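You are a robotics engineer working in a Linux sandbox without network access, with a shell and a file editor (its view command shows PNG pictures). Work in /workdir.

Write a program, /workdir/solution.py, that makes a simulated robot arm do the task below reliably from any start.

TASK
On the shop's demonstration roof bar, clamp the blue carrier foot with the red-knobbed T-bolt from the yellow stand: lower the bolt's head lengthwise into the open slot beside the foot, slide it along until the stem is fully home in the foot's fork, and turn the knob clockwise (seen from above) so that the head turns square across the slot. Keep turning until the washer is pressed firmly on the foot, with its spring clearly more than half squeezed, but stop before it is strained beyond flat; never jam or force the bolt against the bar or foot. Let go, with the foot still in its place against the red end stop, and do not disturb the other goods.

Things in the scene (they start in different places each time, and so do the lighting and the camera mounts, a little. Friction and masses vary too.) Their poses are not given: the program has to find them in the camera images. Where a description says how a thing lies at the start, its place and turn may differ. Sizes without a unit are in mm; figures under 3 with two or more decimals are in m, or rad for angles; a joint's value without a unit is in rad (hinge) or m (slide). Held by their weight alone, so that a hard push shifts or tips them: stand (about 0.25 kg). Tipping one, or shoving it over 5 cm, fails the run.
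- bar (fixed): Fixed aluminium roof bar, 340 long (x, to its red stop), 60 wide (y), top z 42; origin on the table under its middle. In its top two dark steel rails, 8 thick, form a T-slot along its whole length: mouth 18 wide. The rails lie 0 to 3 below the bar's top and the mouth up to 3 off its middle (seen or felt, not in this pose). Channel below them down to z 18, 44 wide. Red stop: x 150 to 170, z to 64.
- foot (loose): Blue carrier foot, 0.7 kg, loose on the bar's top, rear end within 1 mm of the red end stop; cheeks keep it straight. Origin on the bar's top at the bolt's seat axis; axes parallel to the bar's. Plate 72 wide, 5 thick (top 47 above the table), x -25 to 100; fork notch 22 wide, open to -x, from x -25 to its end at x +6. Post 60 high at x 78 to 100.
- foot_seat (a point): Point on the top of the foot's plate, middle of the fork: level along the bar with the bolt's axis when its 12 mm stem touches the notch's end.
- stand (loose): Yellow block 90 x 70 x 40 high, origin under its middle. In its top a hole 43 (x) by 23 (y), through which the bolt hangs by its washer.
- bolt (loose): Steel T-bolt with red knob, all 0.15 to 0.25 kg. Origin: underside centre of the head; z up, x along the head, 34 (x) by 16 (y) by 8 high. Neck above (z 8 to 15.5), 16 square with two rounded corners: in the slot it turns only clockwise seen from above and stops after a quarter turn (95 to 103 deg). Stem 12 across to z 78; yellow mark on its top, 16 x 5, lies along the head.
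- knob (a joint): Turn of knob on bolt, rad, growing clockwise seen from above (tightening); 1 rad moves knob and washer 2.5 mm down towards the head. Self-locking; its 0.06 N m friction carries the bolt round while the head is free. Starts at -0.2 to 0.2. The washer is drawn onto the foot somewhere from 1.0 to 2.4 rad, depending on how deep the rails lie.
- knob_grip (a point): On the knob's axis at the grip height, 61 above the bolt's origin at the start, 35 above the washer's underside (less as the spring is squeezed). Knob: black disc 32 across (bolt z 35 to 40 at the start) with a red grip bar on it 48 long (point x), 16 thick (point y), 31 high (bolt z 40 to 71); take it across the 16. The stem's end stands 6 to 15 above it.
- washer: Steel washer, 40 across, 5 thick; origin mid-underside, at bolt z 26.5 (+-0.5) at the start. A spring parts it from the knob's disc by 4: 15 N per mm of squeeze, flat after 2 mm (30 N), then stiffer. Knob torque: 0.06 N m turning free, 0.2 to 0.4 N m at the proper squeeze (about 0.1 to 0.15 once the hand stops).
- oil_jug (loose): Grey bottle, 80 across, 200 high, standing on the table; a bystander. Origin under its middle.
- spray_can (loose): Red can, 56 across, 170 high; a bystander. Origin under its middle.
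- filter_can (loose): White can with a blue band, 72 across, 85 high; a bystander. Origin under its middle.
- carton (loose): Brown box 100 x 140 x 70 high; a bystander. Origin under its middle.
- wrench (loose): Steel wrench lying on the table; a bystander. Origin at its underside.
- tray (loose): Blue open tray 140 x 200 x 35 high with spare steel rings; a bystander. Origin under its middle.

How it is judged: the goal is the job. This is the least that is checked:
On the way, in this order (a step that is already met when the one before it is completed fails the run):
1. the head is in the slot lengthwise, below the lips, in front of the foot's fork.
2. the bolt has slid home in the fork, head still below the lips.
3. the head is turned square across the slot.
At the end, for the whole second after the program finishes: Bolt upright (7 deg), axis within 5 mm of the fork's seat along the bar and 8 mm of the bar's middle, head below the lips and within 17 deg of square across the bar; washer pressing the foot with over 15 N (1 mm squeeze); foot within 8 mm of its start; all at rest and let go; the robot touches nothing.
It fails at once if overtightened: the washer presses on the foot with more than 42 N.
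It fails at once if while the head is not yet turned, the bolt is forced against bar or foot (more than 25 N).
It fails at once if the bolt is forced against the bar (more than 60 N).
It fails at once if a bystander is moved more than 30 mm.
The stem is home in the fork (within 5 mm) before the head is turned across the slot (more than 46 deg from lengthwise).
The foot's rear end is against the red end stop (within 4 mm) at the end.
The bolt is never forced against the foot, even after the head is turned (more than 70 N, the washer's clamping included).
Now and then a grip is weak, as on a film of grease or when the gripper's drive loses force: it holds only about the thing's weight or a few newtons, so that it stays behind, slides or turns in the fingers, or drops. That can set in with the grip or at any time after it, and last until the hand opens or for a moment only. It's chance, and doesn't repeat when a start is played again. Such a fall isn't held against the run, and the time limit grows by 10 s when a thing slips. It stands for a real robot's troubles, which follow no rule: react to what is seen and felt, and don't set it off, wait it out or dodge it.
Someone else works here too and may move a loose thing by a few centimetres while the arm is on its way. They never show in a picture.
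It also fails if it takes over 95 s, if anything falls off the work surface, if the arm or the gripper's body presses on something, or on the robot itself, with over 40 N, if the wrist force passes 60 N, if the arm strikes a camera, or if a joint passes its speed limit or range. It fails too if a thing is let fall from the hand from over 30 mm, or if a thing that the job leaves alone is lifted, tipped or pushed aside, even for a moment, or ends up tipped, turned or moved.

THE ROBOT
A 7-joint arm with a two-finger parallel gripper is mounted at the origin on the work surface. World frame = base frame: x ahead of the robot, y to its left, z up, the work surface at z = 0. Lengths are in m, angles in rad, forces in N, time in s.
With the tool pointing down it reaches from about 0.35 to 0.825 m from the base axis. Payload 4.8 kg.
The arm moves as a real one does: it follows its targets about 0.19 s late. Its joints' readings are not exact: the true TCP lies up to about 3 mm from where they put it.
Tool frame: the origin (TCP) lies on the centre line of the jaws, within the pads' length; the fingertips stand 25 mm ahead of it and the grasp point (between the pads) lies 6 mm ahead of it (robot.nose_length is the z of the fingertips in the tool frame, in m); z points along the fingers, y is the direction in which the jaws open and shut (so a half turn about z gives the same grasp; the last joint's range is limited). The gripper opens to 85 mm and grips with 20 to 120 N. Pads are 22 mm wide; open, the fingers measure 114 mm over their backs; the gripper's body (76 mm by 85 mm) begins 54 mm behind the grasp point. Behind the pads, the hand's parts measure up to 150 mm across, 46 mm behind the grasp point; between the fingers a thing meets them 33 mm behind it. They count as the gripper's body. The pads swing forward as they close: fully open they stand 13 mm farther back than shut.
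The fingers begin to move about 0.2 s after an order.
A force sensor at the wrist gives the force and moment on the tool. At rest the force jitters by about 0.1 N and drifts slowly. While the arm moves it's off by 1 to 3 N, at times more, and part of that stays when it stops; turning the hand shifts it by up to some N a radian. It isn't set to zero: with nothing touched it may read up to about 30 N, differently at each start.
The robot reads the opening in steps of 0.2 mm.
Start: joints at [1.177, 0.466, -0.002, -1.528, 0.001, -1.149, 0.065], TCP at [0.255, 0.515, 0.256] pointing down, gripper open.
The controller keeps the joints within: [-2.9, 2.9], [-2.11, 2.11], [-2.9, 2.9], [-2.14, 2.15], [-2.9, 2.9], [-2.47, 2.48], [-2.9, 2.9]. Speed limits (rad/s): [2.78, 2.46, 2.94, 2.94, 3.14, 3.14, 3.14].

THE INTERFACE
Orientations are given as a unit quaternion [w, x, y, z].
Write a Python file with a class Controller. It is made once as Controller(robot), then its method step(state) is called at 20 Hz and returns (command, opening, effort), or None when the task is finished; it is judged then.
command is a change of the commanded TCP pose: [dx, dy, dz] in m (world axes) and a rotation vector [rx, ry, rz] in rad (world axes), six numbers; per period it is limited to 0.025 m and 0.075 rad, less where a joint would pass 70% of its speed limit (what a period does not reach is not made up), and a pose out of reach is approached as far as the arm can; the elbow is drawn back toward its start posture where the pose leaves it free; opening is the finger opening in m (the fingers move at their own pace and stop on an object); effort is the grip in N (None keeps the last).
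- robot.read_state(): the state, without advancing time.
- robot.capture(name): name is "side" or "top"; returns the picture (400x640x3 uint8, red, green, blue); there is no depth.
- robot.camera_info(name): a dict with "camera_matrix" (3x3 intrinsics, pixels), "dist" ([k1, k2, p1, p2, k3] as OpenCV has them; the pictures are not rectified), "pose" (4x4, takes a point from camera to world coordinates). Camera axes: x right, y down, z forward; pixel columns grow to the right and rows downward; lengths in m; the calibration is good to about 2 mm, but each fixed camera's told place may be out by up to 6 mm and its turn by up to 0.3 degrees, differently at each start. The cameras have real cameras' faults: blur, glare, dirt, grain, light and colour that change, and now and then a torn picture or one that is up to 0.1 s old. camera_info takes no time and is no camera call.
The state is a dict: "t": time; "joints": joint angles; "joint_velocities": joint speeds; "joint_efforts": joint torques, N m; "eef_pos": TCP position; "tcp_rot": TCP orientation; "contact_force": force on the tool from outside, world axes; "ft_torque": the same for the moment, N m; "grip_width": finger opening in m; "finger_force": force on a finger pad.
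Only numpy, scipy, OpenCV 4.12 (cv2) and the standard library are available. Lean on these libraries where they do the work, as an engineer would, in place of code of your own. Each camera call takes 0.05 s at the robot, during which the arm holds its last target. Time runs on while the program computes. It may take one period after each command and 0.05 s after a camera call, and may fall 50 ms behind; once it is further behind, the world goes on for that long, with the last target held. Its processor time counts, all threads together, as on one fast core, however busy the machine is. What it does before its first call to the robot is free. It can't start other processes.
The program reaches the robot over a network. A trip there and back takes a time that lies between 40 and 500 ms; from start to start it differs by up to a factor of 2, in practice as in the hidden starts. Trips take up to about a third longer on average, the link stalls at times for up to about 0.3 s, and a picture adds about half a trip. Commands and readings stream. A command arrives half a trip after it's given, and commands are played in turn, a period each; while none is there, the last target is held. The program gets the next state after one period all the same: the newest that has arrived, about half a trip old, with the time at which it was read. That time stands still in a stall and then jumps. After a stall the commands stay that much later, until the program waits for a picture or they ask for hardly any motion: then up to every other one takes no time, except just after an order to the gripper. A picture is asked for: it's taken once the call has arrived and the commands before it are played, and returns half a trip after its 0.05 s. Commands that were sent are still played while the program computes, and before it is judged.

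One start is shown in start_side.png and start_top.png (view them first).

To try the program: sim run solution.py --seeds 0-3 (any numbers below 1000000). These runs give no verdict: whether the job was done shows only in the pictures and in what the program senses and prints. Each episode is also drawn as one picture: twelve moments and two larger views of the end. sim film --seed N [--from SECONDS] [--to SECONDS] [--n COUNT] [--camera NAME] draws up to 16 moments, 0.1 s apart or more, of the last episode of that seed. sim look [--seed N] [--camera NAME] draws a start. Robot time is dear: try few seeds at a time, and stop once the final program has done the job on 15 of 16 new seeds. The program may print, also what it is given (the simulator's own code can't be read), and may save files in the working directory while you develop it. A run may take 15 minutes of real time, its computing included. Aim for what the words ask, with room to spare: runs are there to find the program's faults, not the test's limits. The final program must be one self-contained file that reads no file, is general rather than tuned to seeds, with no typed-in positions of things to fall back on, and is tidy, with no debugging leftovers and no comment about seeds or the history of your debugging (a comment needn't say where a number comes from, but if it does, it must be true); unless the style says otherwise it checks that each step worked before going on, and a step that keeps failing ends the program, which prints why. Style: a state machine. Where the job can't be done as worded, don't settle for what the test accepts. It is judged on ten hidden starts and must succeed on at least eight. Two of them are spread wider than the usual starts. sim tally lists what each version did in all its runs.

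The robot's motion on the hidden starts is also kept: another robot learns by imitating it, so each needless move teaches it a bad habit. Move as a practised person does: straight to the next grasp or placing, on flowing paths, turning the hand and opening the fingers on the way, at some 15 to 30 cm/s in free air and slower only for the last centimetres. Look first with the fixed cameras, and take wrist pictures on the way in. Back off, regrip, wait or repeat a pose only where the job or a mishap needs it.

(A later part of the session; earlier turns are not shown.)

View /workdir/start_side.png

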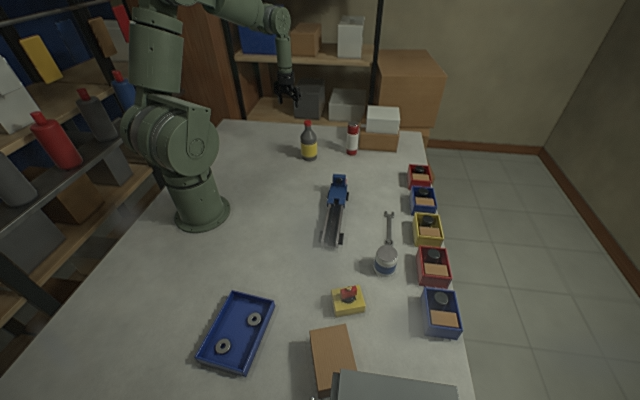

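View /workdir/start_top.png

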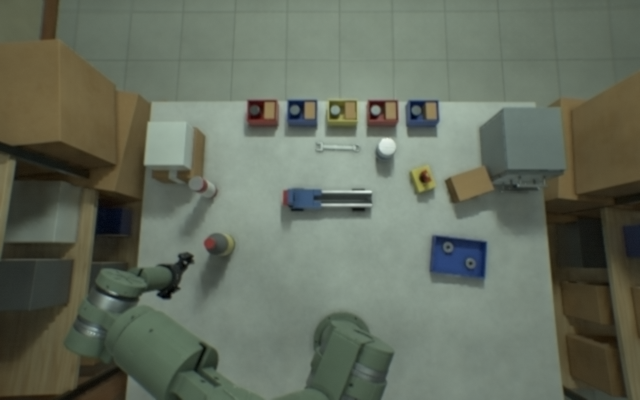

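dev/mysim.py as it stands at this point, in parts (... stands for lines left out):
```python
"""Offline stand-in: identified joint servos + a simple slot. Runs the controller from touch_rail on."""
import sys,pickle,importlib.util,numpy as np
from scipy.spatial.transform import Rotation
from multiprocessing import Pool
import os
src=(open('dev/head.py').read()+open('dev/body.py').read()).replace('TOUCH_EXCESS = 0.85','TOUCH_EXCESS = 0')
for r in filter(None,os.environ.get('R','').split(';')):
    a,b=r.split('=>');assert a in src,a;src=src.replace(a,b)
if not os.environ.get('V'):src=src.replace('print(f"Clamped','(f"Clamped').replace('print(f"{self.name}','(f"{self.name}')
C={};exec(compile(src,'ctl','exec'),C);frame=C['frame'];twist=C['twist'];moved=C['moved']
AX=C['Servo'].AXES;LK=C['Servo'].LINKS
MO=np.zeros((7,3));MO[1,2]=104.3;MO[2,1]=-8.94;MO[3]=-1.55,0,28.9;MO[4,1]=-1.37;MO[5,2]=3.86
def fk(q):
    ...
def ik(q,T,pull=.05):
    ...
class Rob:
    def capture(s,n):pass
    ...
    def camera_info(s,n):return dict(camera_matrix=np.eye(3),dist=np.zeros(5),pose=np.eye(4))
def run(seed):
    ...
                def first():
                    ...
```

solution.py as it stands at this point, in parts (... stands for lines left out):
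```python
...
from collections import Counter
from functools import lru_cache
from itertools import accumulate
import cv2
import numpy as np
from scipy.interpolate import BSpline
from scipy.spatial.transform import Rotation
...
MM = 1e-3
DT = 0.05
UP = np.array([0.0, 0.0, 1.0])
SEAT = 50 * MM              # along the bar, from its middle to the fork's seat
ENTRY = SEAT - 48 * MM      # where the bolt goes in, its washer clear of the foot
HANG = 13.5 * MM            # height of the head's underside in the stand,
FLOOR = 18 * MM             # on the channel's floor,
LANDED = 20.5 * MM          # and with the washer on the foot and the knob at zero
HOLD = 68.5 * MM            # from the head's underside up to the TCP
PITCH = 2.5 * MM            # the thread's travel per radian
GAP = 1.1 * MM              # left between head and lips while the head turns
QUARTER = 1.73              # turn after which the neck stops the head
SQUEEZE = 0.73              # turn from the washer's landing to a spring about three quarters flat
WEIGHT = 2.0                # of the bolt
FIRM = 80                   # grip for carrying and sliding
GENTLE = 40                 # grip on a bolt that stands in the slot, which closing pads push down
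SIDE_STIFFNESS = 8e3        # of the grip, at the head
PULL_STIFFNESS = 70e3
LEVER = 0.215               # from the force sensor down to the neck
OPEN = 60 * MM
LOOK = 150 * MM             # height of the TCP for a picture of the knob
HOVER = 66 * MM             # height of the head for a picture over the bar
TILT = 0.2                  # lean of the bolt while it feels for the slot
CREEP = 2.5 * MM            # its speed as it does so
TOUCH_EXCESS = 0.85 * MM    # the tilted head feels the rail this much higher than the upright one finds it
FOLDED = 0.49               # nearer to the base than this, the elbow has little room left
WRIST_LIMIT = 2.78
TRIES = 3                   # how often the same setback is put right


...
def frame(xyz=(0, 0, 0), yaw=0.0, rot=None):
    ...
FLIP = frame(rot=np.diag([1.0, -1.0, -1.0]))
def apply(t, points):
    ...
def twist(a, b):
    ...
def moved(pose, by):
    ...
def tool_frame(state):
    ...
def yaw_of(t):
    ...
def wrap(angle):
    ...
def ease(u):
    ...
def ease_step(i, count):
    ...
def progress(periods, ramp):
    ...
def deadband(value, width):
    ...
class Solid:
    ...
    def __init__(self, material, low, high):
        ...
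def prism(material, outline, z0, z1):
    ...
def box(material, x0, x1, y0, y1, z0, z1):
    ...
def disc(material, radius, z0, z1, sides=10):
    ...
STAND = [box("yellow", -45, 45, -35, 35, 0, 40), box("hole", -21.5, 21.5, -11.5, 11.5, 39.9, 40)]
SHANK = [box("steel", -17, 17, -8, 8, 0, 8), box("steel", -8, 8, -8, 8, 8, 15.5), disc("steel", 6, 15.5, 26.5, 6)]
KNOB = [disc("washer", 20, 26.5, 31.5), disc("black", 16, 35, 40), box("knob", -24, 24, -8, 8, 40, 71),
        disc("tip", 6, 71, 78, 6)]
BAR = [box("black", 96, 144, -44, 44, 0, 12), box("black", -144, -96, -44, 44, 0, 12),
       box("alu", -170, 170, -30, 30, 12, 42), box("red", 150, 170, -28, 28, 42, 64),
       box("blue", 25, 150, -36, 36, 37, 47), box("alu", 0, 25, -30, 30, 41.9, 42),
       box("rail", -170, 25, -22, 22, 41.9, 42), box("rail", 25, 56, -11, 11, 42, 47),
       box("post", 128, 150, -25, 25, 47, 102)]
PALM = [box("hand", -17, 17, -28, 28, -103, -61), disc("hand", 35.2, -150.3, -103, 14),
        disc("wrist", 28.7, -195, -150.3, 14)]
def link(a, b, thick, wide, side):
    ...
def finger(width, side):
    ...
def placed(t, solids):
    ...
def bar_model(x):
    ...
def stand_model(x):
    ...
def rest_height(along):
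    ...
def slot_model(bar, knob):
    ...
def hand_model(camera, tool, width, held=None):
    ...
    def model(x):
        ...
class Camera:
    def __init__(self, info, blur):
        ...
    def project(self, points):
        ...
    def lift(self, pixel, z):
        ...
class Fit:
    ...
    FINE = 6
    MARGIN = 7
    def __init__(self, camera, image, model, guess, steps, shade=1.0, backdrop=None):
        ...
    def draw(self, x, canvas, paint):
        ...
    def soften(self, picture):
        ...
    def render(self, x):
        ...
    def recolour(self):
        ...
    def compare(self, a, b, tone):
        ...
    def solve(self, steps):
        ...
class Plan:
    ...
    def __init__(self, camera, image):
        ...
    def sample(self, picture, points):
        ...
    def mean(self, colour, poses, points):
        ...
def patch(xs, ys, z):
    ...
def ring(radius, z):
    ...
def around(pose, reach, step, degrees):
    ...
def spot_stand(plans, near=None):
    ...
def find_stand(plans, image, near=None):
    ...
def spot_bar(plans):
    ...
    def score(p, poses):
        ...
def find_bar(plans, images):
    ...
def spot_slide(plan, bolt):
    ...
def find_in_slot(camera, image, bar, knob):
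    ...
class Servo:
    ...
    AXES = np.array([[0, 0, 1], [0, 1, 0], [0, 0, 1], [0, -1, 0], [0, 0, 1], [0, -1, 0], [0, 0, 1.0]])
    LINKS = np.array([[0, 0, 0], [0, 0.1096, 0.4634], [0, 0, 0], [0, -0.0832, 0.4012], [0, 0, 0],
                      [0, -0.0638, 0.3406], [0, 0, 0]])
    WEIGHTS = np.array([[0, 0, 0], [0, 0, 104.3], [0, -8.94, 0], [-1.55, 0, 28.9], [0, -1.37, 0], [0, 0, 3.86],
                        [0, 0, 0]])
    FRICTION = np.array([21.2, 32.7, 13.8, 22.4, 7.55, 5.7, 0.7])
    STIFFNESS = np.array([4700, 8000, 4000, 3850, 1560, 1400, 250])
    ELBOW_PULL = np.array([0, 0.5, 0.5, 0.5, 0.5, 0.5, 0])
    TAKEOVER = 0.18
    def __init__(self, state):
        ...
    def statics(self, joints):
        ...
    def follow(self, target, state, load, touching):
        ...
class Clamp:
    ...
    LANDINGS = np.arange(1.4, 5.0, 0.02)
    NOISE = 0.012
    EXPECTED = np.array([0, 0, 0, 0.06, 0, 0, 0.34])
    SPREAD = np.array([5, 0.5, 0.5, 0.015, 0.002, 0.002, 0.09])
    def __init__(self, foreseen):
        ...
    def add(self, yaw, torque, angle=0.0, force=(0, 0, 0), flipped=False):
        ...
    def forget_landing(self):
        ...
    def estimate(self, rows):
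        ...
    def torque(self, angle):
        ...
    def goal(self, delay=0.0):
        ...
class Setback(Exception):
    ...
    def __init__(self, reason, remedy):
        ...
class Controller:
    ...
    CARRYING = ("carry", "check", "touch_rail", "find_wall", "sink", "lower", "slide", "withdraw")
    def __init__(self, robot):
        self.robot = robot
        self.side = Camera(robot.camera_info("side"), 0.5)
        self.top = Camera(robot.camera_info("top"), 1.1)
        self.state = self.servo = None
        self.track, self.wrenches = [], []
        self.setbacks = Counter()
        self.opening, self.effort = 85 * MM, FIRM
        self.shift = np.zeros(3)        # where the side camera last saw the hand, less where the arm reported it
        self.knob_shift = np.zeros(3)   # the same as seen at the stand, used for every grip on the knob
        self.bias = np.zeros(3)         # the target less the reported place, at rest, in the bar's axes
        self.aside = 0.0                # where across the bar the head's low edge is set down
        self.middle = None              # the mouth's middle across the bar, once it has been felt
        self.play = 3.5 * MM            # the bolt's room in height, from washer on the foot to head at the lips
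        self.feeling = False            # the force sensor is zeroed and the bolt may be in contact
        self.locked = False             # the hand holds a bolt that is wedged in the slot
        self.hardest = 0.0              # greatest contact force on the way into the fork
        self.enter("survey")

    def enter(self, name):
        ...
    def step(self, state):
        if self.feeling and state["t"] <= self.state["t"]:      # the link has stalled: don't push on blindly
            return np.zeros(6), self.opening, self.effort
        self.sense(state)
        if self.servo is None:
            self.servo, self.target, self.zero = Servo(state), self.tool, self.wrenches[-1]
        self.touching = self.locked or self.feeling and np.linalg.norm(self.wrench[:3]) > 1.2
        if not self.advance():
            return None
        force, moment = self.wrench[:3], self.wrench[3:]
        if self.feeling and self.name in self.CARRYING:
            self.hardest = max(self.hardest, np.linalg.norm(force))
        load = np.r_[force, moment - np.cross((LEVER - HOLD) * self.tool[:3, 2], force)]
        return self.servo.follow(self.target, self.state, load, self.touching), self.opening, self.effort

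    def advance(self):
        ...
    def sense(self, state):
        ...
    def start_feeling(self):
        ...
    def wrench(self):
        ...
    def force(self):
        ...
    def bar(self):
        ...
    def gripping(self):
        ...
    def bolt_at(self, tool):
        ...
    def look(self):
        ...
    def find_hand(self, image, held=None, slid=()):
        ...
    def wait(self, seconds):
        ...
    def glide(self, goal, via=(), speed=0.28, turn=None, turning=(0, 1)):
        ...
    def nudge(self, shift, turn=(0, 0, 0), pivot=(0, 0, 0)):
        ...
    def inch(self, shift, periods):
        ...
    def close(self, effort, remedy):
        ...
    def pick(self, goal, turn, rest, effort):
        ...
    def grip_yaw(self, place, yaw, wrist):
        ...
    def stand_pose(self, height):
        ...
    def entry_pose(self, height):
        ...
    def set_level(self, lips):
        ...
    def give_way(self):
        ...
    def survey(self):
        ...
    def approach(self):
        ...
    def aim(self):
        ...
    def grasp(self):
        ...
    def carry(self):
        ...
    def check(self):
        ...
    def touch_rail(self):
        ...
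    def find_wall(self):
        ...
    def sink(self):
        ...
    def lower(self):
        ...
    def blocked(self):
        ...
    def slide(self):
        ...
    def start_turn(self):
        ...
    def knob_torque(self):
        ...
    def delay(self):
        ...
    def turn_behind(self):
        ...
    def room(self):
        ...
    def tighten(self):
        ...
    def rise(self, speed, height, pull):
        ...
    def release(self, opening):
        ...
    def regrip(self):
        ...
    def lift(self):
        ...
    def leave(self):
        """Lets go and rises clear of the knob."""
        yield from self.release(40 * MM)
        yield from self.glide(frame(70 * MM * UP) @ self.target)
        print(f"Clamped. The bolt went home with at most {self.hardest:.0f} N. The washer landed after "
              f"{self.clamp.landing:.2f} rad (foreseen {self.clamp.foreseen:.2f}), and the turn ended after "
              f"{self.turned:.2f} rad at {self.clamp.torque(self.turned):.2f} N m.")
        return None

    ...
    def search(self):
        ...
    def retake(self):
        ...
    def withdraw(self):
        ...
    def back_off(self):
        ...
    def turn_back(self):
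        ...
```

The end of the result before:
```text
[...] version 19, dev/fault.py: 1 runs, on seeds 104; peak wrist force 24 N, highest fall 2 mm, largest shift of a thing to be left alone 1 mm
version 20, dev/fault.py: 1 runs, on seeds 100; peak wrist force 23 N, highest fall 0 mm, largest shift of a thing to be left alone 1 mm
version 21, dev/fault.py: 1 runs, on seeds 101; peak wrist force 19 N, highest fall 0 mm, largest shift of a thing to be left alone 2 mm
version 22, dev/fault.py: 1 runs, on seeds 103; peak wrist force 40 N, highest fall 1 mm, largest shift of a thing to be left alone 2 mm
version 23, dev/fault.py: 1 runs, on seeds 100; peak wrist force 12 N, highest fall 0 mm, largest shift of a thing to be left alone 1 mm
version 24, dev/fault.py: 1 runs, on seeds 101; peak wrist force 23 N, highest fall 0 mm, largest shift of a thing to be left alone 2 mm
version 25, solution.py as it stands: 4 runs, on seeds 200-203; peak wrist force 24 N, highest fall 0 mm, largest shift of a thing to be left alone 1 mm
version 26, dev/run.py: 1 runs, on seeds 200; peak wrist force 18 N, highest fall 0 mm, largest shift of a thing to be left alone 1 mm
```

```bash
cd /workdir; sed -n 292,482p dev/body.py
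```

View /workdir/pics/film_66_200.png

```text

    def pick(self, goal, turn, rest, effort):
        """Comes down on the knob of a bolt whose head rests at a known height, and grips it."""
        above = goal[:3, 3] + 0.75 * (self.target[2, 3] - goal[2, 3]) * UP
        yield from self.glide(goal, [above], 0.12, turn, (0, 0.7))
        yield from self.wait(0.1)
        yield from self.close(effort, "search")
        along = (goal[:3, 3] - self.tool[:3, 3]) @ self.tool[:3, 0]
        self.held = frame((along, 0, self.tool[2, 3] - rest)) @ FLIP @ frame(yaw=self.knob)

    def grip_yaw(self, place, yaw, wrist):
        """Of the yaws half a turn apart, the one that brings the last joint nearest to `wrist`, and the turn to it."""
        here, now = self.tool[:3, 3], yaw_of(self.tool)
        joint = self.state["joints"][6] + wrap(np.arctan2(place[1], place[0]) - np.arctan2(here[1], here[0]))
        turn = yaw - now + np.pi * np.round((joint - wrist - yaw + now) / np.pi)
        return now + turn, turn - wrap(yaw_of(self.target) - now)

    def stand_pose(self, height):
        """Tool pose over the knob in the stand, and the turn to it."""
        place = apply(frame((*self.stand[:2], 0), self.stand[2]), (*self.stand[3:5], height)) - self.knob_shift
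        yaw, turn = self.grip_yaw(place, self.stand[2] - self.knob, -0.7)
        return frame(place, yaw) @ FLIP, turn

    def entry_pose(self, height):
        """Tool pose that holds the head's low edge over the slot, the bolt leaning across it."""
        lean = frame(rot=Rotation.from_rotvec([-self.sign * TILT, 0, 0]).as_matrix())
        edge = self.bar @ frame((ENTRY, self.sign * self.aside, height)) @ lean
        return edge @ frame((0, -self.sign * 8 * MM, 0)) @ np.linalg.inv(self.held)

    def set_level(self, lips):
        """Chooses the height to slide at, given the height at which the head would meet the lips."""
        self.lips, self.level = lips, lips - np.clip(self.play / 2, GAP, 2.2 * MM)

    def give_way(self):
        """Speed across the bar that takes the neck off a wall it rubs."""
        push = self.force[1]
        return 0.15 * MM * deadband(push, 1) + 1.0 * MM * np.sign(deadband(push, 1.5))

    # States: fetching the bolt

    def survey(self):
        images = [self.robot.capture("side"), self.robot.capture("top")]
        plans = [Plan(self.side, images[0]), Plan(self.top, images[1])]
        stand, self.bar_seen = find_stand(plans, images[0]), find_bar(plans, images)
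        yield
        if stand is None or self.bar_seen is None:
            raise Setback(f"the {'bolt in its stand' if stand is None else 'bar'} is not seen", "survey")
        self.backdrop, self.stand, self.knob = images[0], stand, -stand[5]

        # The bolt will lean towards the arm's base, unless that would fold the elbow to its limit.
        outward = np.sign(self.bar_seen[:3, 1] @ self.bar_seen[:3, 3])
        self.sign = outward if np.linalg.norm(self.bar_seen[:2, 3]) < FOLDED else -outward
        return "approach"

    def approach(self):
        """Flies to just short of the knob, on the side where the hand does not hide it from the camera."""
        goal, turn = self.stand_pose(LOOK)
        away = (goal[:3, 3] - self.side.pose[:3, 3]) * (1, 1, 0)
        goal = frame(30 * MM * away / np.linalg.norm(away)) @ goal
        start, way = self.target[:3, 3], (goal[:3, 3] - self.target[:3, 3]) * (1, 1, 0)
        self.opening = OPEN
        halfway = start + 0.45 * way
        halfway[:2] *= max(1, FOLDED / np.linalg.norm(halfway[:2]))
        yield from self.glide(goal, [halfway, start + 0.92 * way], turn=turn, turning=(0, 0.9))
        return "aim"

    def aim(self):
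        """Sees hand and knob in one picture, which cancels the errors of camera and arm and shows a moved stand."""
        image = yield from self.look()
        hand, stand = self.find_hand(image), find_stand([Plan(self.side, image)], image, self.stand)
        if stand is None or np.linalg.norm(hand.x) > 25 * MM:
            raise Setback("hand and knob are not both seen", "aim")
        self.shift = self.knob_shift = np.r_[hand.x, 0]
        self.stand = stand
        self.knob = np.clip((self.knob - stand[5]) / 2, -0.2, 0.2)
        return "grasp"

    def grasp(self):
        yield from self.pick(*self.stand_pose(HANG + HOLD), HANG, FIRM)
        return "carry"

    def carry(self):
        # Either end of the head may lead; the choice leaves the wrist wound back for the tightening.
        yaw, turn = self.grip_yaw(self.bar[:3, 3], yaw_of(self.bar) - self.knob, -1.1)
        if np.cos(yaw - yaw_of(self.bar)) < 0:
            self.held = self.held @ frame(yaw=np.pi)
        goal = self.entry_pose(HOVER)
        via = [self.target[:3, 3] + rise * UP for rise in (0.03, 0.06, 0.11)] + [goal[:3, 3] + 0.06 * UP]
        yield from self.glide(goal, via, turn=turn, turning=(0.2, 0.95))
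        return "check"

    def check(self):
        """Sees the hand beside the bar, and whether the bolt has slid in the fingers."""
        image = yield from self.look()
        slid = spot_slide(Plan(self.side, image), frame(self.shift) @ self.tool @ self.held)
        hand = self.find_hand(image, self.held, [slid])
        if np.linalg.norm(hand.x[:2] - self.shift[:2]) > 18 * MM:
            raise Setback("the hand is not seen where it should be", "check")
        self.shift = np.r_[hand.x[:2], 0]
        self.doubt = 0.0
        if hand.x[2] > 4.5 * MM:
            print(f"check: the bolt has slid {hand.x[2] / MM:.0f} mm in the fingers")
            self.held, self.doubt = frame((0, 0, hand.x[2])) @ self.held, 4 * MM
        return "touch_rail"

    # States: into the slot and the fork

    def touch_rail(self):
        """Dips the head's low edge into the mouth until its underside meets the nearer rail."""
        start, periods = self.target, 20
        way = twist(start, self.entry_pose(42.5 * MM + self.doubt))
        for i in range(1, periods + 1):
            share = ease(i / periods)
            self.target = frame(-CREEP * DT * (i - periods * share) * UP) @ moved(start, way * share)
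            yield
        self.start_feeling()
        leads = []
        while self.force[2] < 1.5 or not leads:
            if self.bolt_at(self.tool)[2] < 36 * MM - self.doubt:
                raise Setback("no rail is felt", "withdraw")
            self.nudge((0, 0, -CREEP * DT))
            leads.append(self.bolt_at(self.target) - self.bolt_at(self.tool))
            yield
        if len(leads) > 15:
            self.bias = np.mean(leads[-10:], 0) + 0.33 * CREEP * UP
        self.touch = self.bolt_at(self.tool)
        self.nudge(0.4 * CREEP * UP)
        return "find_wall"

    def find_wall(self):
        """Draws the head across the mouth until its low edge presses on the other rail."""
        while (push := -self.sign * self.force[1]) - 0.5 * max(self.force[2], 0) < 4.5:
            if abs(self.bolt_at(self.tool)[1] - self.touch[1]) > 18 * MM:
                raise Setback("the slot's wall is not felt", "withdraw")
            speed = np.clip(5 - 0.7 * push, 2, 5) * MM
            rise = 0.06 * MM * max(self.force[2] - 3, 0) - 0.6 * np.tan(TILT) * speed * (push < 2)
            self.nudge(DT * np.array([0, self.sign * speed, rise]))
            yield
        return "sink"

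    def sink(self):
        """Lets the head down along that wall until its other edge is inside the mouth too."""
        depth = self.bolt_at(self.tool)[2] - 3.5 * MM
        while self.bolt_at(self.tool)[2] > depth:
            if self.periods * DT > 5:
                raise Setback("the head does not go in", "withdraw")
            _, side, up = self.force
            speed = 4 * MM * np.clip(1 - (up - 0.6 * abs(side) - 1) / 3, -0.3, 1)
            across = 0.2 * MM * (side + 3.5 * self.sign) - self.sign * np.tan(TILT) * speed
            self.nudge(DT * np.array([0, across, -speed]))
            yield
        self.middle = self.bolt_at(self.tool)[1] + self.force[1] / SIDE_STIFFNESS - self.sign * 0.5 * MM

        # The rail's top is where its edge met the tilted head; rail and head are 8 mm thick each.
        rail = self.touch[2] + (self.sign * (self.touch[1] - self.middle) + 9 * MM) * np.tan(TILT)
        lips = rail - 16 * MM - TOUCH_EXCESS
        self.play = 2 * MM if self.doubt else np.clip(lips - LANDED - PITCH * self.knob, 2 * MM, 6 * MM)
        self.set_level(lips)
        return "lower"

    def lower(self):
        """Stands the bolt up and lowers it until the head is below the lips."""
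        periods, speed, i = 30, 4 * MM, 0
        back = self.middle + self.bias[1] - self.bolt_at(self.target)[1]
        while (left := self.bolt_at(self.target)[2] - self.bias[2] - self.level) > 0.05 * MM or i < periods + 10:
            if self.force[2] - 0.6 * abs(self.force[1]) > 12:
                raise Setback("the head is caught on a rail", "withdraw")
            speed = min(speed + MM, (6 if i < periods else 15) * MM, 2 * MM + 3 * left, max(left, 0) / DT)
            across = back * ease_step(i, 10) - self.sign * 0.8 * MM * ease_step(i - 24, 16)
            across += DT * (self.give_way() if i >= periods else 0.15 * MM * deadband(self.force[1], 1))
            self.nudge((0, across, -speed * DT), (self.sign * TILT * ease_step(i, periods), 0, 0), 7 * MM * UP)
            i += 1
            yield
        return "slide"

    def blocked(self):
        """Whether the sliding bolt meets more than friction, from ahead or from below."""
        ahead, side, up = self.force
        return -ahead > 4 + 0.6 * np.hypot(side, up) or up > 8 + 0.7 * abs(side)

    def slide(self):
        """Slides the bolt into the fork: gently while the washer comes onto the foot, and again before the seat."""
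        speed = 0
        while not self.blocked():
            along, here = self.bolt_at(self.target)[0], self.bolt_at(self.tool)
            if here[0] > SEAT + 13 * MM or not self.gripping:
                raise Setback("the bolt gives way in the fingers", "search")
            wary = np.interp(self.level - here[2], [0.5 * MM, 1.3 * MM], [8, 2])
            gain, top = (1.5, wary) if along < SEAT - 35 * MM else (4, 45)
            speed = min(speed + gain * MM, top * MM, 5 * MM + 3 * max(SEAT - 4 * MM - along, 0))
            rise = 0.6 * deadband(self.level - here[2], 0.4 * MM) + 0.15 * MM * max(self.force[2] - 3, 0)
```

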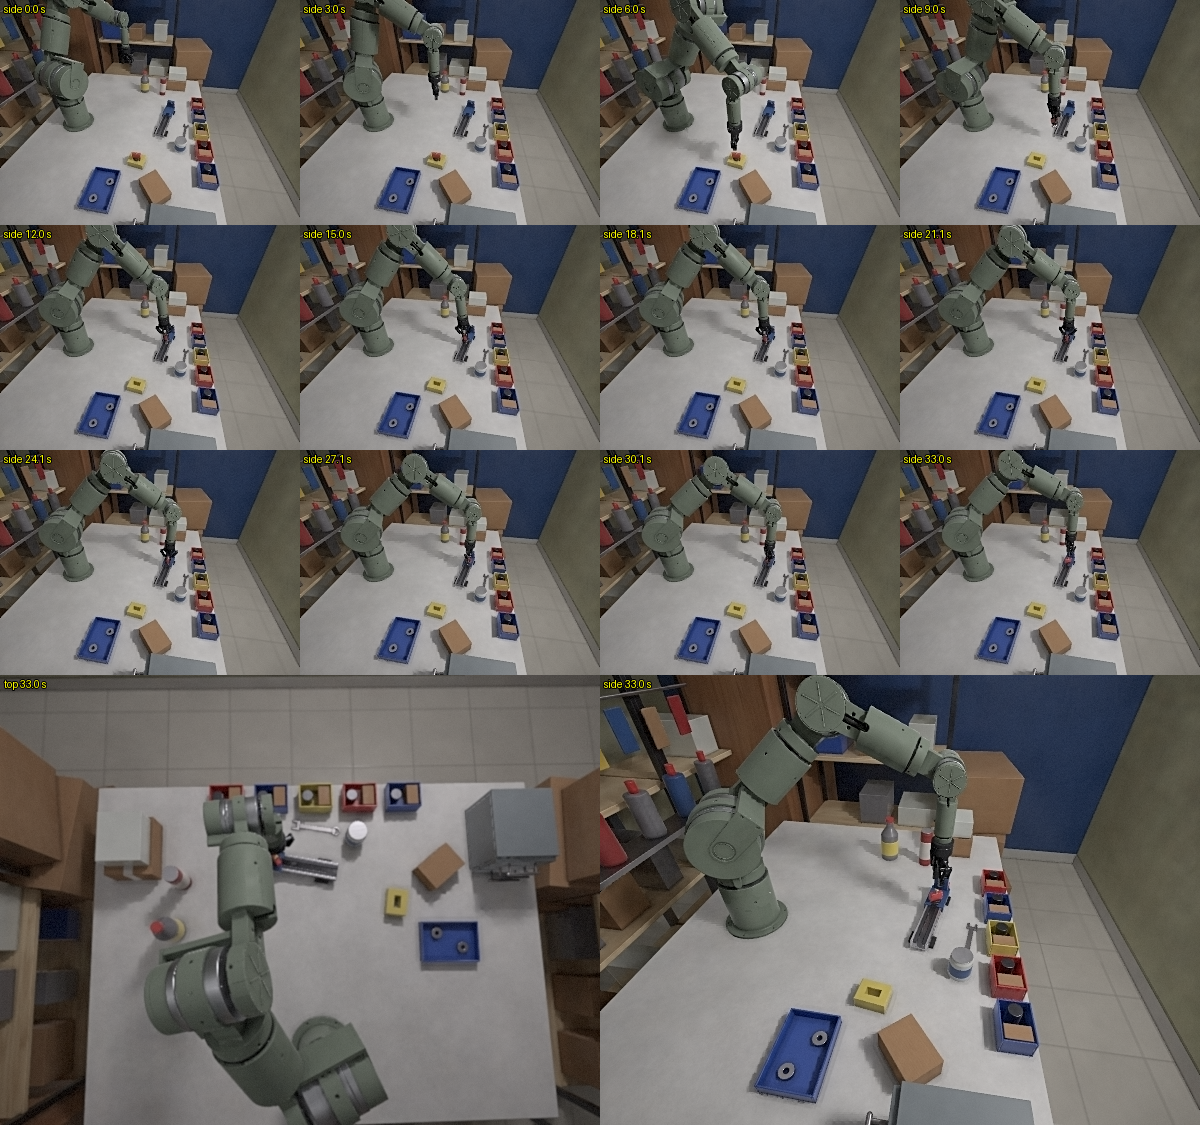

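```bash
cd /workdir; export OMP_NUM_THREADS=1; cat > dev/pk.py <<'E'
import pickle,glob,sys,numpy as np
np.set_printoptions(precision=1,suppress=True,linewidth=200)
for f in sorted(glob.glob('dev/d/r*.pkl'))[-int(sys.argv[1]):]:
    D=pickle.load(open(f,'rb'));L=D['log'];pk={}
    for l in L:
        if 'f' in l and l['tag'] in('touch_rail','find_wall','sink','lower','slide'):pk[l['tag']]=max(pk.get(l['tag'],0),round(np.linalg.norm(l['f'])))
    d=D['dbg'];t=np.array([l['t'] for l in L if l['tag'] in pk]);dt=np.diff(t)
    print(f[-10:-4],pk,*['%s=%s'%(k,(np.array(d[k])*1e3).round(1)) for k in('home','middle','touch','play','bias') if k in d],'stalls',(dt>.12).sum(),dt.max().round(2) if len(dt) else 0)
E
python3 dev/pk.py 24
```

```text
596372 {'touch_rail': 2, 'find_wall': 12, 'sink': 14, 'lower': 10, 'slide': 4} home=[55.3 -1.2 23. ] play=[40.9  4.1 23.1  3.4] bias=[-0.4  0.3 -0.8] stalls 4 0.23
292882 {'touch_rail': 3, 'find_wall': 7, 'sink': 9, 'lower': 10, 'slide': 12} home=[50.3  2.  22.6] play=[40.3  3.8 22.6  3.3] bias=[-0.4  0.3 -0.7] stalls 2 0.47
404224 {'touch_rail': 3, 'find_wall': 9, 'sink': 16, 'lower': 10, 'slide': 10} home=[51.5 -1.8 23.5] play=[42.1  5.5 23.7  3.9] bias=[-0.5  0.1 -0.8] stalls 2 0.36
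253208 {'touch_rail': 3, 'find_wall': 12, 'sink': 12, 'lower': 9, 'slide': 4} home=50.8 middle=-2.8 touch=[-0.6 -8.2 40.3] play=4.0 bias=[-0.4  0.3 -0.7] stalls 2 0.56
806077 {'touch_rail': 2, 'find_wall': 16, 'sink': 10, 'lower': 18, 'slide': 14} home=53.2 middle=-0.4 touch=[-1.  -6.7 41.5] play=4.4 bias=[ 0.6 -1.6 -1. ] stalls 3 0.61
913848 {'touch_rail': 3, 'find_wall': 12, 'sink': 9, 'lower': 8, 'slide': 4} home=54.2 middle=2.8 touch=[-0.6 -8.1 41.1] play=3.9 bias=[-0.4  0.2 -0.7] stalls 1 0.58
042046 {'touch_rail': 2, 'find_wall': 8, 'sink': 15, 'lower': 11, 'slide': 4} home=50.2 middle=-1.7 touch=[-0.5 -8.  40.6] play=3.4 bias=[-0.5  0.2 -0.6] stalls 3 0.32
015743 {'touch_rail': 3, 'find_wall': 12, 'sink': 18, 'lower': 10, 'slide': 4} home=55.0 middle=-2.8 touch=[-0.6 -8.1 41.4] play=4.7 bias=[-0.5  0.2 -1. ] stalls 5 0.58
385919 {'touch_rail': 2, 'find_wall': 9, 'sink': 13, 'lower': 10, 'slide': 14} home=56.1 middle=0.1 touch=[-0.5 -8.  41.7] play=4.5 bias=[-0.5  0.2 -0.7] stalls 3 0.44
272115 {'touch_rail': 2, 'find_wall': 10, 'sink': 12, 'lower': 10, 'slide': 4} home=56.1 middle=-0.7 touch=[-0.5 -8.1 41.1] play=3.7 bias=[-0.5  0.2 -0.9] stalls 3 0.52
892716 {'touch_rail': 2, 'find_wall': 12, 'sink': 16, 'lower': 13, 'slide': 5} home=53.9 middle=2.1 touch=[-0.5  7.6 40.7] play=3.7 bias=[-0.5  0.2 -0.8] stalls 3 0.48
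440039 {'touch_rail': 2, 'find_wall': 12, 'sink': 11, 'lower': 8, 'slide': 4} home=48.4 middle=-3.5 touch=[-0.5 -8.  40.3] play=3.5 bias=[-0.5  0.2 -0.8] stalls 3 0.43
005636 {'touch_rail': 3, 'find_wall': 10, 'sink': 7, 'lower': 4, 'slide': 4} home=53.3 middle=2.0 touch=[-0.6 -8.1 39.1] play=2.1 bias=[-0.4  0.3 -0.7] stalls 1 0.64
677940 {'touch_rail': 2, 'find_wall': 8, 'sink': 14, 'lower': 10, 'slide': 26} home=49.7 middle=-3.8 touch=[-0.6 -8.1 40.2] play=4.1 bias=[-0.4  0.3 -0.7] stalls 4 0.96
318201 {'touch_rail': 2, 'find_wall': 9, 'sink': 13, 'lower': 10, 'slide': 11} middle=-0.3 touch=[-0.5 -8.  41.6] play=4.0 bias=[-0.5  0.2 -0.7] stalls 6 5.03
394174 {'touch_rail': 2, 'find_wall': 8, 'sink': 13, 'lower': 14, 'slide': 15} home=48.2 middle=-2.3 touch=[-0.5 -8.  40.4] play=3.4 bias=[-0.5  0.2 -0.6] stalls 3 0.32
779634 {'touch_rail': 2, 'find_wall': 9, 'sink': 14, 'lower': 12, 'slide': 36} home=46.8 middle=-3.7 touch=[ 2.4 -8.1 40.3] play=4.2 bias=[-0.4  0.3 -0.7] stalls 4 5.58
553341 {'touch_rail': 2, 'find_wall': 10, 'sink': 14, 'lower': 10, 'slide': 9} home=56.0 middle=-0.2 touch=[ 2.5 -8.  41.6] play=4.4 bias=[-0.5  0.2 -0.7] stalls 4 5.58
726600 {'touch_rail': 2, 'find_wall': 8, 'sink': 12, 'lower': 10, 'slide': 3} home=48.5 middle=-2.4 touch=[ 2.5 -8.  40.4] play=3.5 bias=[-0.5  0.2 -0.6] stalls 2 0.4
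412111 {'touch_rail': 3, 'find_wall': 10, 'sink': 9, 'lower': 8, 'slide': 3} home=52.9 middle=2.6 touch=[ 2.4 -8.2 41.1] play=3.9 bias=[-0.4  0.3 -0.7] stalls 1 0.65
442310 {'touch_rail': 2, 'find_wall': 8, 'sink': 15, 'lower': 10, 'slide': 28} home=53.1 middle=-3.4 touch=[ 2.4 -8.1 40.4] play=4.2 bias=[-0.4  0.3 -0.6] stalls 4 5.86
624317 {'touch_rail': 2, 'find_wall': 8, 'sink': 14, 'lower': 13, 'slide': 9} home=48.2 middle=-2.3 touch=[ 2.5 -8.  40.4] play=3.4 bias=[-0.5  0.2 -0.6] stalls 2 0.36
878724 {'touch_rail': 3, 'find_wall': 10, 'sink': 10, 'lower': 8, 'slide': 3} home=52.6 middle=2.6 touch=[ 2.4 -8.2 41.1] play=3.9 bias=[-0.4  0.3 -0.7] stalls 1 0.63
140473 {'touch_rail': 2, 'find_wall': 6, 'sink': 12, 'lower': 8, 'slide': 5} home=49.8 middle=-1.8 touch=[ 2.5 -8.  41.2] play=4.9 bias=[-0.5  0.1 -0.6] stalls 5 0.38
```

```bash
cd /workdir; export OMP_NUM_THREADS=1; nproc; grep -n -i -B1 -A6 "stall" dev/mysim.py | head -80; tail -30 dev/mysim.py
```

```text
1
38-    off=np.array([0,.8,0,-1.3,0,2,0])*1e-3*.5;fb=B*U(.9,1.1,7);fc=FC*U(.97,1.03,7)
39:    lost=0;dz=0;was=True;GREASE=os.environ.get('GREASE');hist=[];queue=[];t=0;dt=.0025;F=np.zeros(3);Mz=0;ft=np.zeros(3);inside=False;bprev=None;play_t=-1;log=[];stall=-1;res=dict(peak=0,zmax=-9,zmin=99,peak2=0);cmdT=fk(q)[0]
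40-    K=np.array([5e3,8e3,45e3]);k=k0;head=0;Fw=0;grip=True;openat=None;yaw0=None;width=.0148;drift=rng.normal(size=6)*np.array([1.5,1.5,.1,.1,.1,.08]);ph=U(0,6,6);nextstep=0;tag='';Fw_max=0
41-    for n in range(int(50/dt)):
42-        t=n*dt
43-        if n%8==0:Tl,J,G=fk(q);ql=q.copy();bl=Bi@Tl@true;lever=(Tl@true)[:3,3]-Tl[:3,3];Jb=c.bar[:3,:3].T@(J[:3]+np.cross(J[3:].T,lever).T);roll=np.arcsin(-bl[2,1]*c.sign) if tag not in('tighten','regrip','leave','lift') else 0
44-        b=bl[:3,3]+Jb@(q-ql);y=(b[1]-yc)*c.sign;N=np.zeros(3)
45-        hy=np.arctan2(bl[1,0],bl[0,0])+J[5]@(q-ql)
--
89-        if n%20==0:
90:            if t>stall and rng.random()<.012:stall=t+U(.1,.3);stall0=t
91:            ts=(stall0 if t<stall else t)-rtt/2*U(.9,1.4);h=[x for x in hist[-80:] if x[0]<=ts];h=h[-1] if h else hist[0]
92-            Tm=fk(h[1]+off)[0];ang=np.arctan2(Tm[1,0],Tm[0,0])-np.arctan2(T[1,0],T[0,0])
93-            w=np.r_[h[4],np.cross(.215*Tm[:3,2]+true[0,3]*Tm[:3,0],h[4])+(0,0,h[5])]+rng.normal(size=6)*[.2,.2,.2,.006,.006,.005]+drift*(np.sin(ang+ph)-np.sin(ph))*1.5
94-            st=dict(t=h[0],joints=h[1]+off,joint_velocities=h[2]+rng.normal(size=7)*.001,joint_efforts=h[3],eef_pos=Tm[:3,3],tcp_rot=Rotation.from_matrix(Tm[:3,:3]).as_quat(scalar_first=True),contact_force=w[:3],ft_torque=w[3:],grip_width=.0148 if h[6] else .06,finger_force=80.*h[6])
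95-            if n==0:
96-                c.sense(st);c.target=T.copy();c.servo=C['Servo'](st);c.servo.home=Q0;c.servo.target=c.servo.command=T.copy();c.zero=c.wrenches[-1];c.opening=0;c.name='touch_rail';c.check=lambda:first()
97-                def first():
--
101-            if out is None or tag in STOP+['search'] or tag=='leave' and not grip:break
102:            queue.append((max(t+rtt/2*U(.9,1.4)+.03,stall),out[0],out[1]))
103-            log.append(dict(st,t=t,tag=tag,b=c.bolt_at(c.tool),bc=c.bolt_at(c.target),f=c.force,m=c.wrench[3:]))
104-    res.update(wedge=wedge,play=(.0055-d-.0025*k0+wh)*1e3,true=(stop+(.0055-d+wh)/.0025-k0)*10,cl=str(np.round([c.clamp.landing,c.clamp.foreseen,c.clamp.slope,c.turned],2)) if hasattr(c,'clamp') else '',why=str(dict(c.setbacks)),t=t,end=tag,x=(b[0]-xs)*1e3,sq=(.0025*k-(.0055-d+wh))*1e3,fw=Fw_max,grips=int(getattr(c,'flipped',0)),sb=sum(c.setbacks.values()),log=log)
105-    return res
106-STOP=sys.argv[2].split(',') if len(sys.argv)>2 else []
107-if __name__=='__main__':
108-    a,b=map(int,sys.argv[1].split('-'))
        vn=v+dt*(net-sg*fc*(1+.2*np.exp(-(v/.001)**2)))/(IN+KV*dt);v=np.where(stuck|(vn*sg<0),0,vn);q=q+v*dt
        if n%4==0:hist.append((t,q,v,tau+G,c.bar[:3,:3]@F,Mz,grip))
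        if n%20==0:
            if t>stall and rng.random()<.012:stall=t+U(.1,.3);stall0=t
            ts=(stall0 if t<stall else t)-rtt/2*U(.9,1.4);h=[x for x in hist[-80:] if x[0]<=ts];h=h[-1] if h else hist[0]
            Tm=fk(h[1]+off)[0];ang=np.arctan2(Tm[1,0],Tm[0,0])-np.arctan2(T[1,0],T[0,0])
            w=np.r_[h[4],np.cross(.215*Tm[:3,2]+true[0,3]*Tm[:3,0],h[4])+(0,0,h[5])]+rng.normal(size=6)*[.2,.2,.2,.006,.006,.005]+drift*(np.sin(ang+ph)-np.sin(ph))*1.5
            st=dict(t=h[0],joints=h[1]+off,joint_velocities=h[2]+rng.normal(size=7)*.001,joint_efforts=h[3],eef_pos=Tm[:3,3],tcp_rot=Rotation.from_matrix(Tm[:3,:3]).as_quat(scalar_first=True),contact_force=w[:3],ft_torque=w[3:],grip_width=.0148 if h[6] else .06,finger_force=80.*h[6])
            if n==0:
                c.sense(st);c.target=T.copy();c.servo=C['Servo'](st);c.servo.home=Q0;c.servo.target=c.servo.command=T.copy();c.zero=c.wrenches[-1];c.opening=0;c.name='touch_rail';c.check=lambda:first()
                def first():
                    yield from c.wait(.5);return 'touch_rail'
                c.action=first()
            out=c.step(st);tag=c.name
            if out is None or tag in STOP+['search'] or tag=='leave' and not grip:break
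            queue.append((max(t+rtt/2*U(.9,1.4)+.03,stall),out[0],out[1]))
            log.append(dict(st,t=t,tag=tag,b=c.bolt_at(c.tool),bc=c.bolt_at(c.target),f=c.force,m=c.wrench[3:]))
    res.update(wedge=wedge,play=(.0055-d-.0025*k0+wh)*1e3,true=(stop+(.0055-d+wh)/.0025-k0)*10,cl=str(np.round([c.clamp.landing,c.clamp.foreseen,c.clamp.slope,c.turned],2)) if hasattr(c,'clamp') else '',why=str(dict(c.setbacks)),t=t,end=tag,x=(b[0]-xs)*1e3,sq=(.0025*k-(.0055-d+wh))*1e3,fw=Fw_max,grips=int(getattr(c,'flipped',0)),sb=sum(c.setbacks.values()),log=log)
    return res
STOP=sys.argv[2].split(',') if len(sys.argv)>2 else []
if __name__=='__main__':
    a,b=map(int,sys.argv[1].split('-'))
    with Pool(4) as p:R=p.map(run,range(a,b+1))
    for i,r in zip(range(a,b+1),R):
        pickle.dump(dict(log=r.pop('log')),open('dev/d/m%d.pkl'%i,'wb'))
        if len(sys.argv)>3:continue
        if b-a<16 or r['peak']>18 or r['sb'] or abs(r['sq']-1.75)>.3:print(i,{k:round(float(v),1) if not isinstance(v,str) else v for k,v in r.items()})
    if len(sys.argv)>3:
        import collections,os;np.set_printoptions(suppress=True);print(os.environ.get('R'),'\n  sb',sum(r['sb'] for r in R),'gap',np.percentile([r.get('gap',0) for r in R],[0,50,100]).round(1),'peak',np.percentile([r['peak'] for r in R],[50,90,97,99,100]).round(1),'z',np.percentile([r['zmin'] for r in R],[0,10]).round(1),np.percentile([r['zmax'] for r in R],[90,100]).round(1),'p2',np.percentile([r['peak2'] for r in R],[50,90,100]).round(0),'fw %.0f'%max(r['fw'] for r in R),'sq',np.percentile([r['sq'] for r in R],[0,50,100]).round(2),'x %.1f'%min(r['x'] for r in R),'t %.1f'%np.median([r['t'] for r in R]),dict(collections.Counter(r['peakat'] for r in R if r['peak']>np.percentile([r['peak'] for r in R],95))));sys.exit()
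    for k in('peak','peak2','zmax','zmin','t','x','sq','fw','grips'):print(k,np.percentile([r[k] for r in R],[0,10,50,90,100]).round(2))
```

```bash
cd /workdir; export OMP_NUM_THREADS=1; grep -n "queue" dev/mysim.py | head; grep -n "rtt=" dev/mysim.py | cut -c1-250
for R in '' 'np.clip(5 - 0.7 * push, 2, 5)=>np.clip(3.5 - 0.5 * push, 1.8, 3.5)' 'np.clip(5 - 0.7 * push, 2, 5)=>np.clip(3.5 - 0.5 * push, 1.8, 3.5);CREEP = 2.5=>CREEP = 2.0' 'np.clip(5 - 0.7 * push, 2, 5)=>np.clip(3 - 0.4 * push, 1.8, 3);CREEP = 2.5=>CREEP = 2.0' ; do R="$R" python3 dev/mysim.py 0-299 slide q; done
```

```text
39:    lost=0;dz=0;was=True;GREASE=os.environ.get('GREASE');hist=[];queue=[];t=0;dt=.0025;F=np.zeros(3);Mz=0;ft=np.zeros(3);inside=False;bprev=None;play_t=-1;log=[];stall=-1;res=dict(peak=0,zmax=-9,zmin=99,peak2=0);cmdT=fk(q)[0]
79:        if queue and t>=queue[0][0] and t>=play_t+.05-1e-6:
80:            _,cm,op=queue.pop(0)
81:            if queue and queue[0][0]<t-.03 and np.abs(cm).max()<3e-4: cm=cm+queue.pop(0)[1]
102:            queue.append((max(t+rtt/2*U(.9,1.4)+.03,stall),out[0],out[1]))
34:    yc=U(-4,4)*1e-3;d=U(0,float(os.environ.get('D',3)))*1e-3;zr=.042-d;xs=.05+U(-3,4)*1e-3;mu=U(.4,.7);rtt=U(.06,.14);mur=U(.004,.012);k0=U(-.2,.2);stop=U(1.66,1.8);c.knob=k0+rng.normal()*.04
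 
  sb 0 gap [0. 0. 0.] peak [12.3 15.  16.5 17.3 18.5] z [99. 99.] [-9. -9.] p2 [0. 0. 0.] fw 0 sq [-6.31 -3.96 -2.05] x -52.5 t 9.6 {'find_wall': 5, 'lower': 10}
np.clip(5 - 0.7 * push, 2, 5)=>np.clip(3.5 - 0.5 * push, 1.8, 3.5) 
  sb 0 gap [0. 0. 0.] peak [12.4 15.4 17.  18.2 20.6] z [99. 99.] [-9. -9.] p2 [0. 0. 0.] fw 0 sq [-6.31 -3.96 -2.05] x -53.0 t 10.5 {'lower': 12, 'find_wall': 3}
np.clip(5 - 0.7 * push, 2, 5)=>np.clip(3.5 - 0.5 * push, 1.8, 3.5);CREEP = 2.5=>CREEP = 2.0 
  sb 0 gap [0. 0. 0.] peak [12.1 15.1 17.1 17.8 19.5] z [99. 99.] [-9. -9.] p2 [0. 0. 0.] fw 0 sq [-6.31 -3.96 -2.05] x -53.0 t 10.8 {'find_wall': 4, 'lower': 11}
np.clip(5 - 0.7 * push, 2, 5)=>np.clip(3 - 0.4 * push, 1.8, 3);CREEP = 2.5=>CREEP = 2.0 
  sb 0 gap [0. 0. 0.] peak [12.5 15.5 17.4 18.9 25.7] z [99. 99.] [-9. -9.] p2 [0. 0. 0.] fw 0 sq [-6.31 -3.96 -2.05] x -53.5 t 11.3 {'find_wall': 2, 'lower': 12, 'sink': 1}
```

```bash
cd /workdir; export OMP_NUM_THREADS=1; cat dev/pl5.py; python3 dev/pl5.py 12
```

View /tmp/z.png

```text
import sys,pickle,glob;sys.path.insert(0,'dev')
from plot import *
R=[]
for fn in sorted(glob.glob('dev/d/r*.pkl'))[-int(sys.argv[1]):]:
    d=pickle.load(open(fn,'rb'));A=d['log'];i=[k for k,l in enumerate(A) if l['tag']=='find_wall'][0];j=[k for k,l in enumerate(A) if l['tag']=='slide'][0]
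    L=A[i-6:j+8];g=lambda k:np.array([l[k] for l in L]);f=g('f');R.append((np.abs(f).sum(1).max(),np.linalg.norm(f,axis=1).max(),fn,L))
print(np.round(sorted(r[0] for r in R)),np.round(sorted(r[1] for r in R)));out=[]
for _,_,fn,L in sorted(R,key=lambda r:-r[0])[:6]:
    g=lambda k:np.array([l[k] for l in L]);t=g('t');tags=list(g('tag'))
    out.append(np.vstack([panel(t,g('f'),fn[-10:],tags,W=900,H=190),panel(t,np.c_[g('b')[:,1],g('bc')[:,1]]*1e3,'y',tags,W=900,H=120),panel(t,np.c_[g('b')[:,2],g('bc')[:,2]].clip(.032,1)*1e3,'z',tags,W=900,H=130)]))
cv2.imwrite('/tmp/z.png',np.vstack([np.hstack(out[i:i+2]) for i in range(0,len(out),2)]))
[13. 13. 13. 17. 18. 19. 20. 21. 21. 21. 21. 21.] [10. 10. 10. 12. 12. 13. 14. 14. 14. 14. 14. 15.]
```

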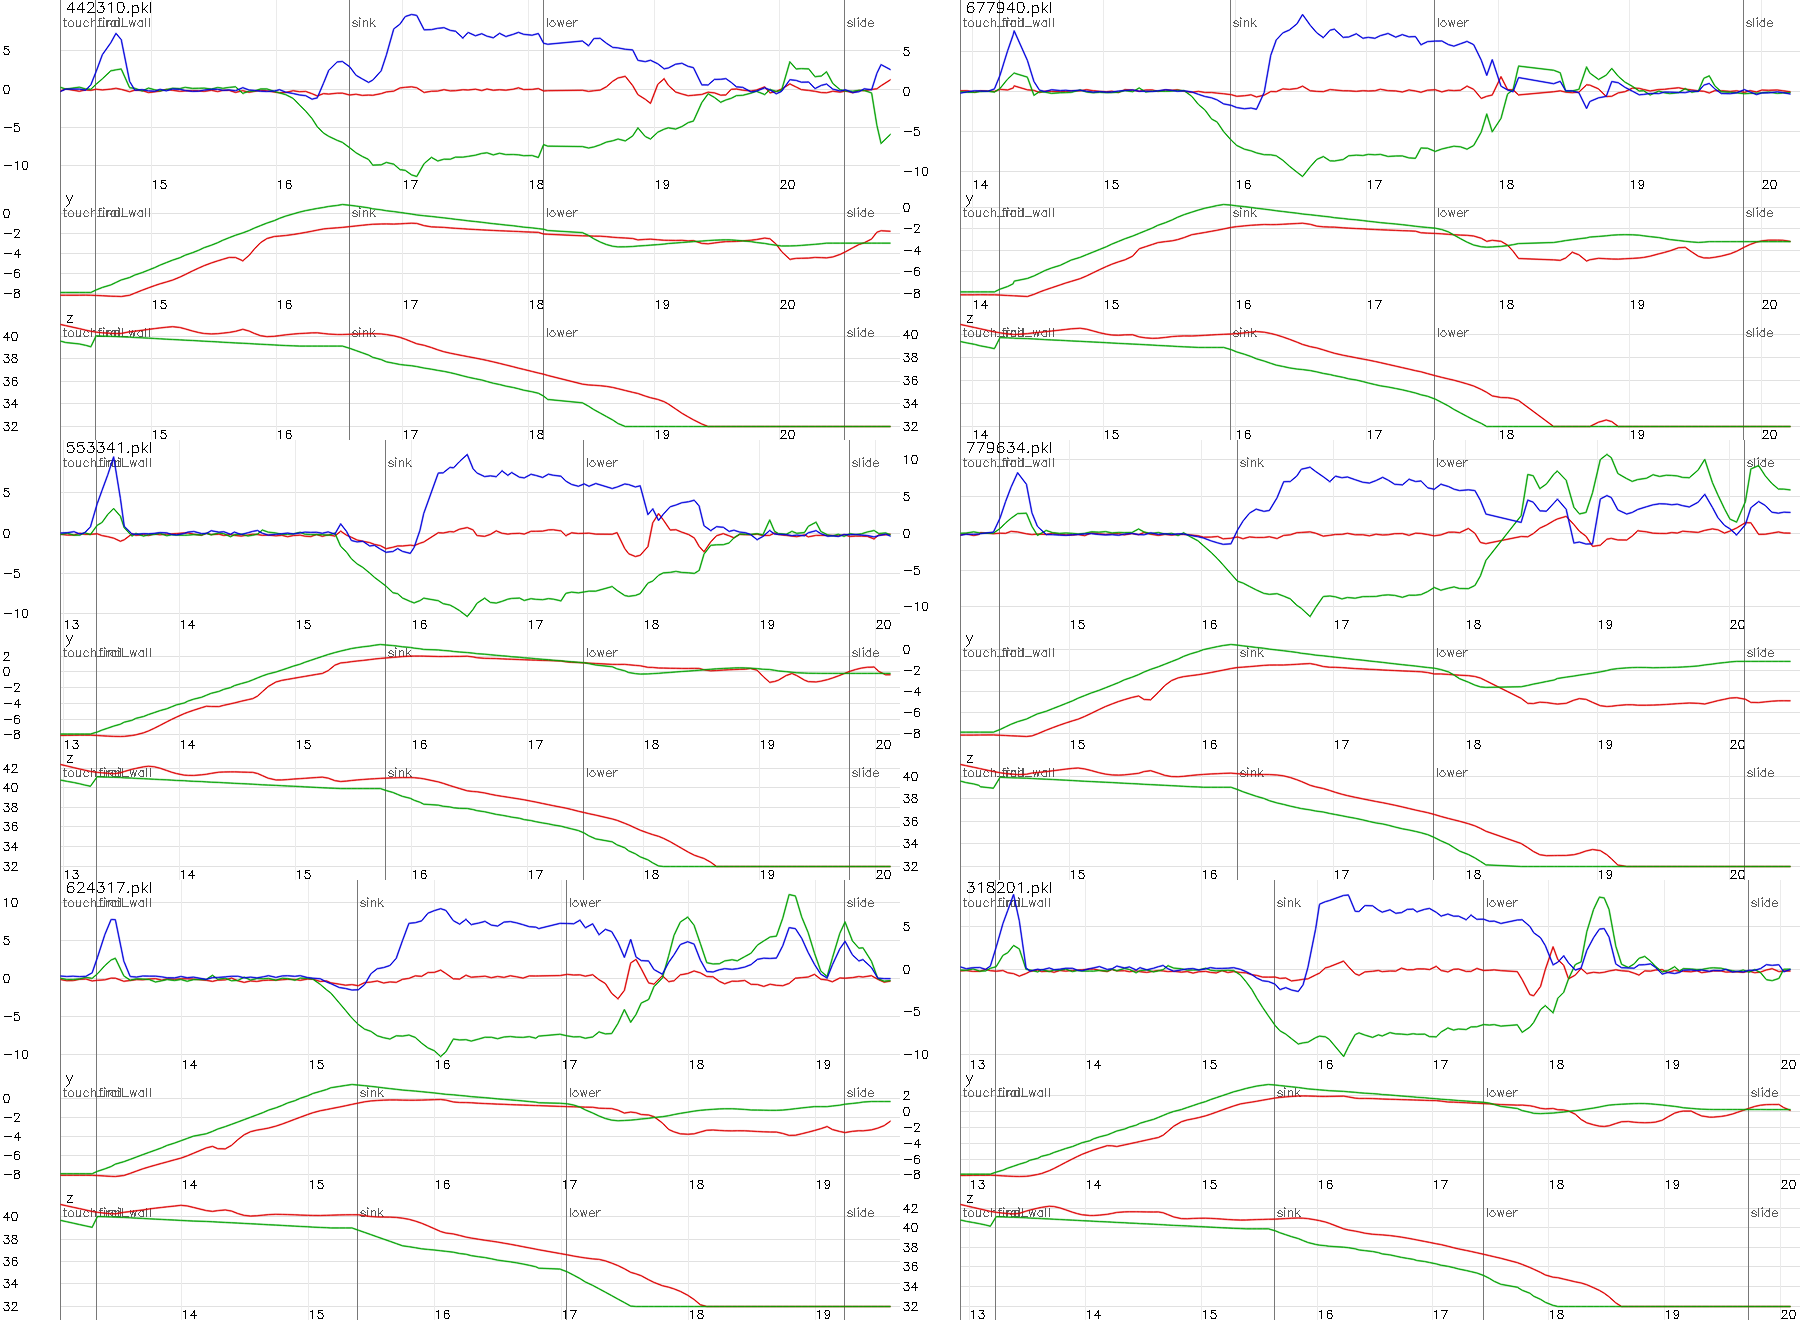

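```bash
cd /workdir; export OMP_NUM_THREADS=1; python3 - <<'E'
import re
h=open('dev/head.py').read();b=open('dev/body.py').read()
h=h.replace("CREEP = 2.5 * MM ","CREEP = 2.0 * MM ")
b=b.replace("self.entry_pose(42.5 * MM + self.doubt)","self.entry_pose(43 * MM + self.doubt)")
b=b.replace("self.hardest = 0.0              # greatest contact force on the way into the fork","self.hardest = 0.0, \"\"          # greatest contact force on the way into the fork, and its state")
b=b.replace("self.hardest = max(self.hardest, np.linalg.norm(force))","self.hardest = max(self.hardest, (np.linalg.norm(force), self.name))")
b=b.replace('''        print(f"Clamped. The bolt went home with at most {self.hardest:.0f} N. The washer landed after "
''','''        force, state = self.hardest
        print(f"Clamped. The bolt went home with at most {force:.0f} N (in {state}). The washer landed after "
''')
open('dev/head.py','w').write(h);open('dev/body.py','w').write(b)
E
sh dev/mk; python3 dev/mysim.py 0-63 none q; sim run solution.py --seeds 300-303
```

```text
None 
  sb 1 gap [0.  1.  1.4] peak [12.3 15.1 16.2 18.8 21.8] z [-1.1  0.4] [0.2 1.8] p2 [23. 31. 41.] fw 31 sq [-2.37  1.77  2.02] x -38.9 t 21.9 {'lower': 3, 'find_wall': 1}
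seed 300: ran (39.14 s, 0.43 s of it while the program computed)
  peaks (forces smoothed over 0.04 s; joint_speed as a share of its limit): {'wrist_N': 37.61, 'joint_speed': 0.22}
  printed:
    tighten: the washer has landed before the head is up at the lips; going on with regrip
    Clamped. The bolt went home with at most 17 N (in sink). The washer landed after 2.88 rad (foreseen 2.63), and the turn ended after 3.61 rad at 0.36 N m.
seed 301: ran (33.0 s, 0.58 s of it while the program computed)
  peaks (forces smoothed over 0.04 s; joint_speed as a share of its limit): {'wrist_N': 20.38, 'joint_speed': 0.36}
  printed:
    Clamped. The bolt went home with at most 7 N (in lower). The washer landed after 2.85 rad (foreseen 2.97), and the turn ended after 3.58 rad at 0.27 N m.
seed 302: ran (39.53 s, 0.61 s of it while the program computed)
  peaks (forces smoothed over 0.04 s; joint_speed as a share of its limit): {'wrist_N': 28.99, 'joint_speed': 0.39}
  printed:
    Clamped. The bolt went home with at most 11 N (in sink). The washer landed after 4.14 rad (foreseen 4.11), and the turn ended after 4.87 rad at 0.32 N m.
seed 303: ran (32.46 s, 0.56 s of it while the program computed)
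  peaks (forces smoothed over 0.04 s; joint_speed as a share of its limit): {'wrist_N': 18.91, 'joint_speed': 0.29}
  printed:
    Clamped. The bolt went home with at most 12 N (in sink). The washer landed after 3.45 rad (foreseen 3.61), and the turn ended after 4.18 rad at 0.27 N m.
seed 300 drawn, picture: /workdir/pics/film_71_300.png
seed 301 drawn, picture: /workdir/pics/film_71_301.png
seed 302 drawn, picture: /workdir/pics/film_71_302.png
seed 303 drawn, picture: /workdir/pics/film_71_303.png
4 run
```

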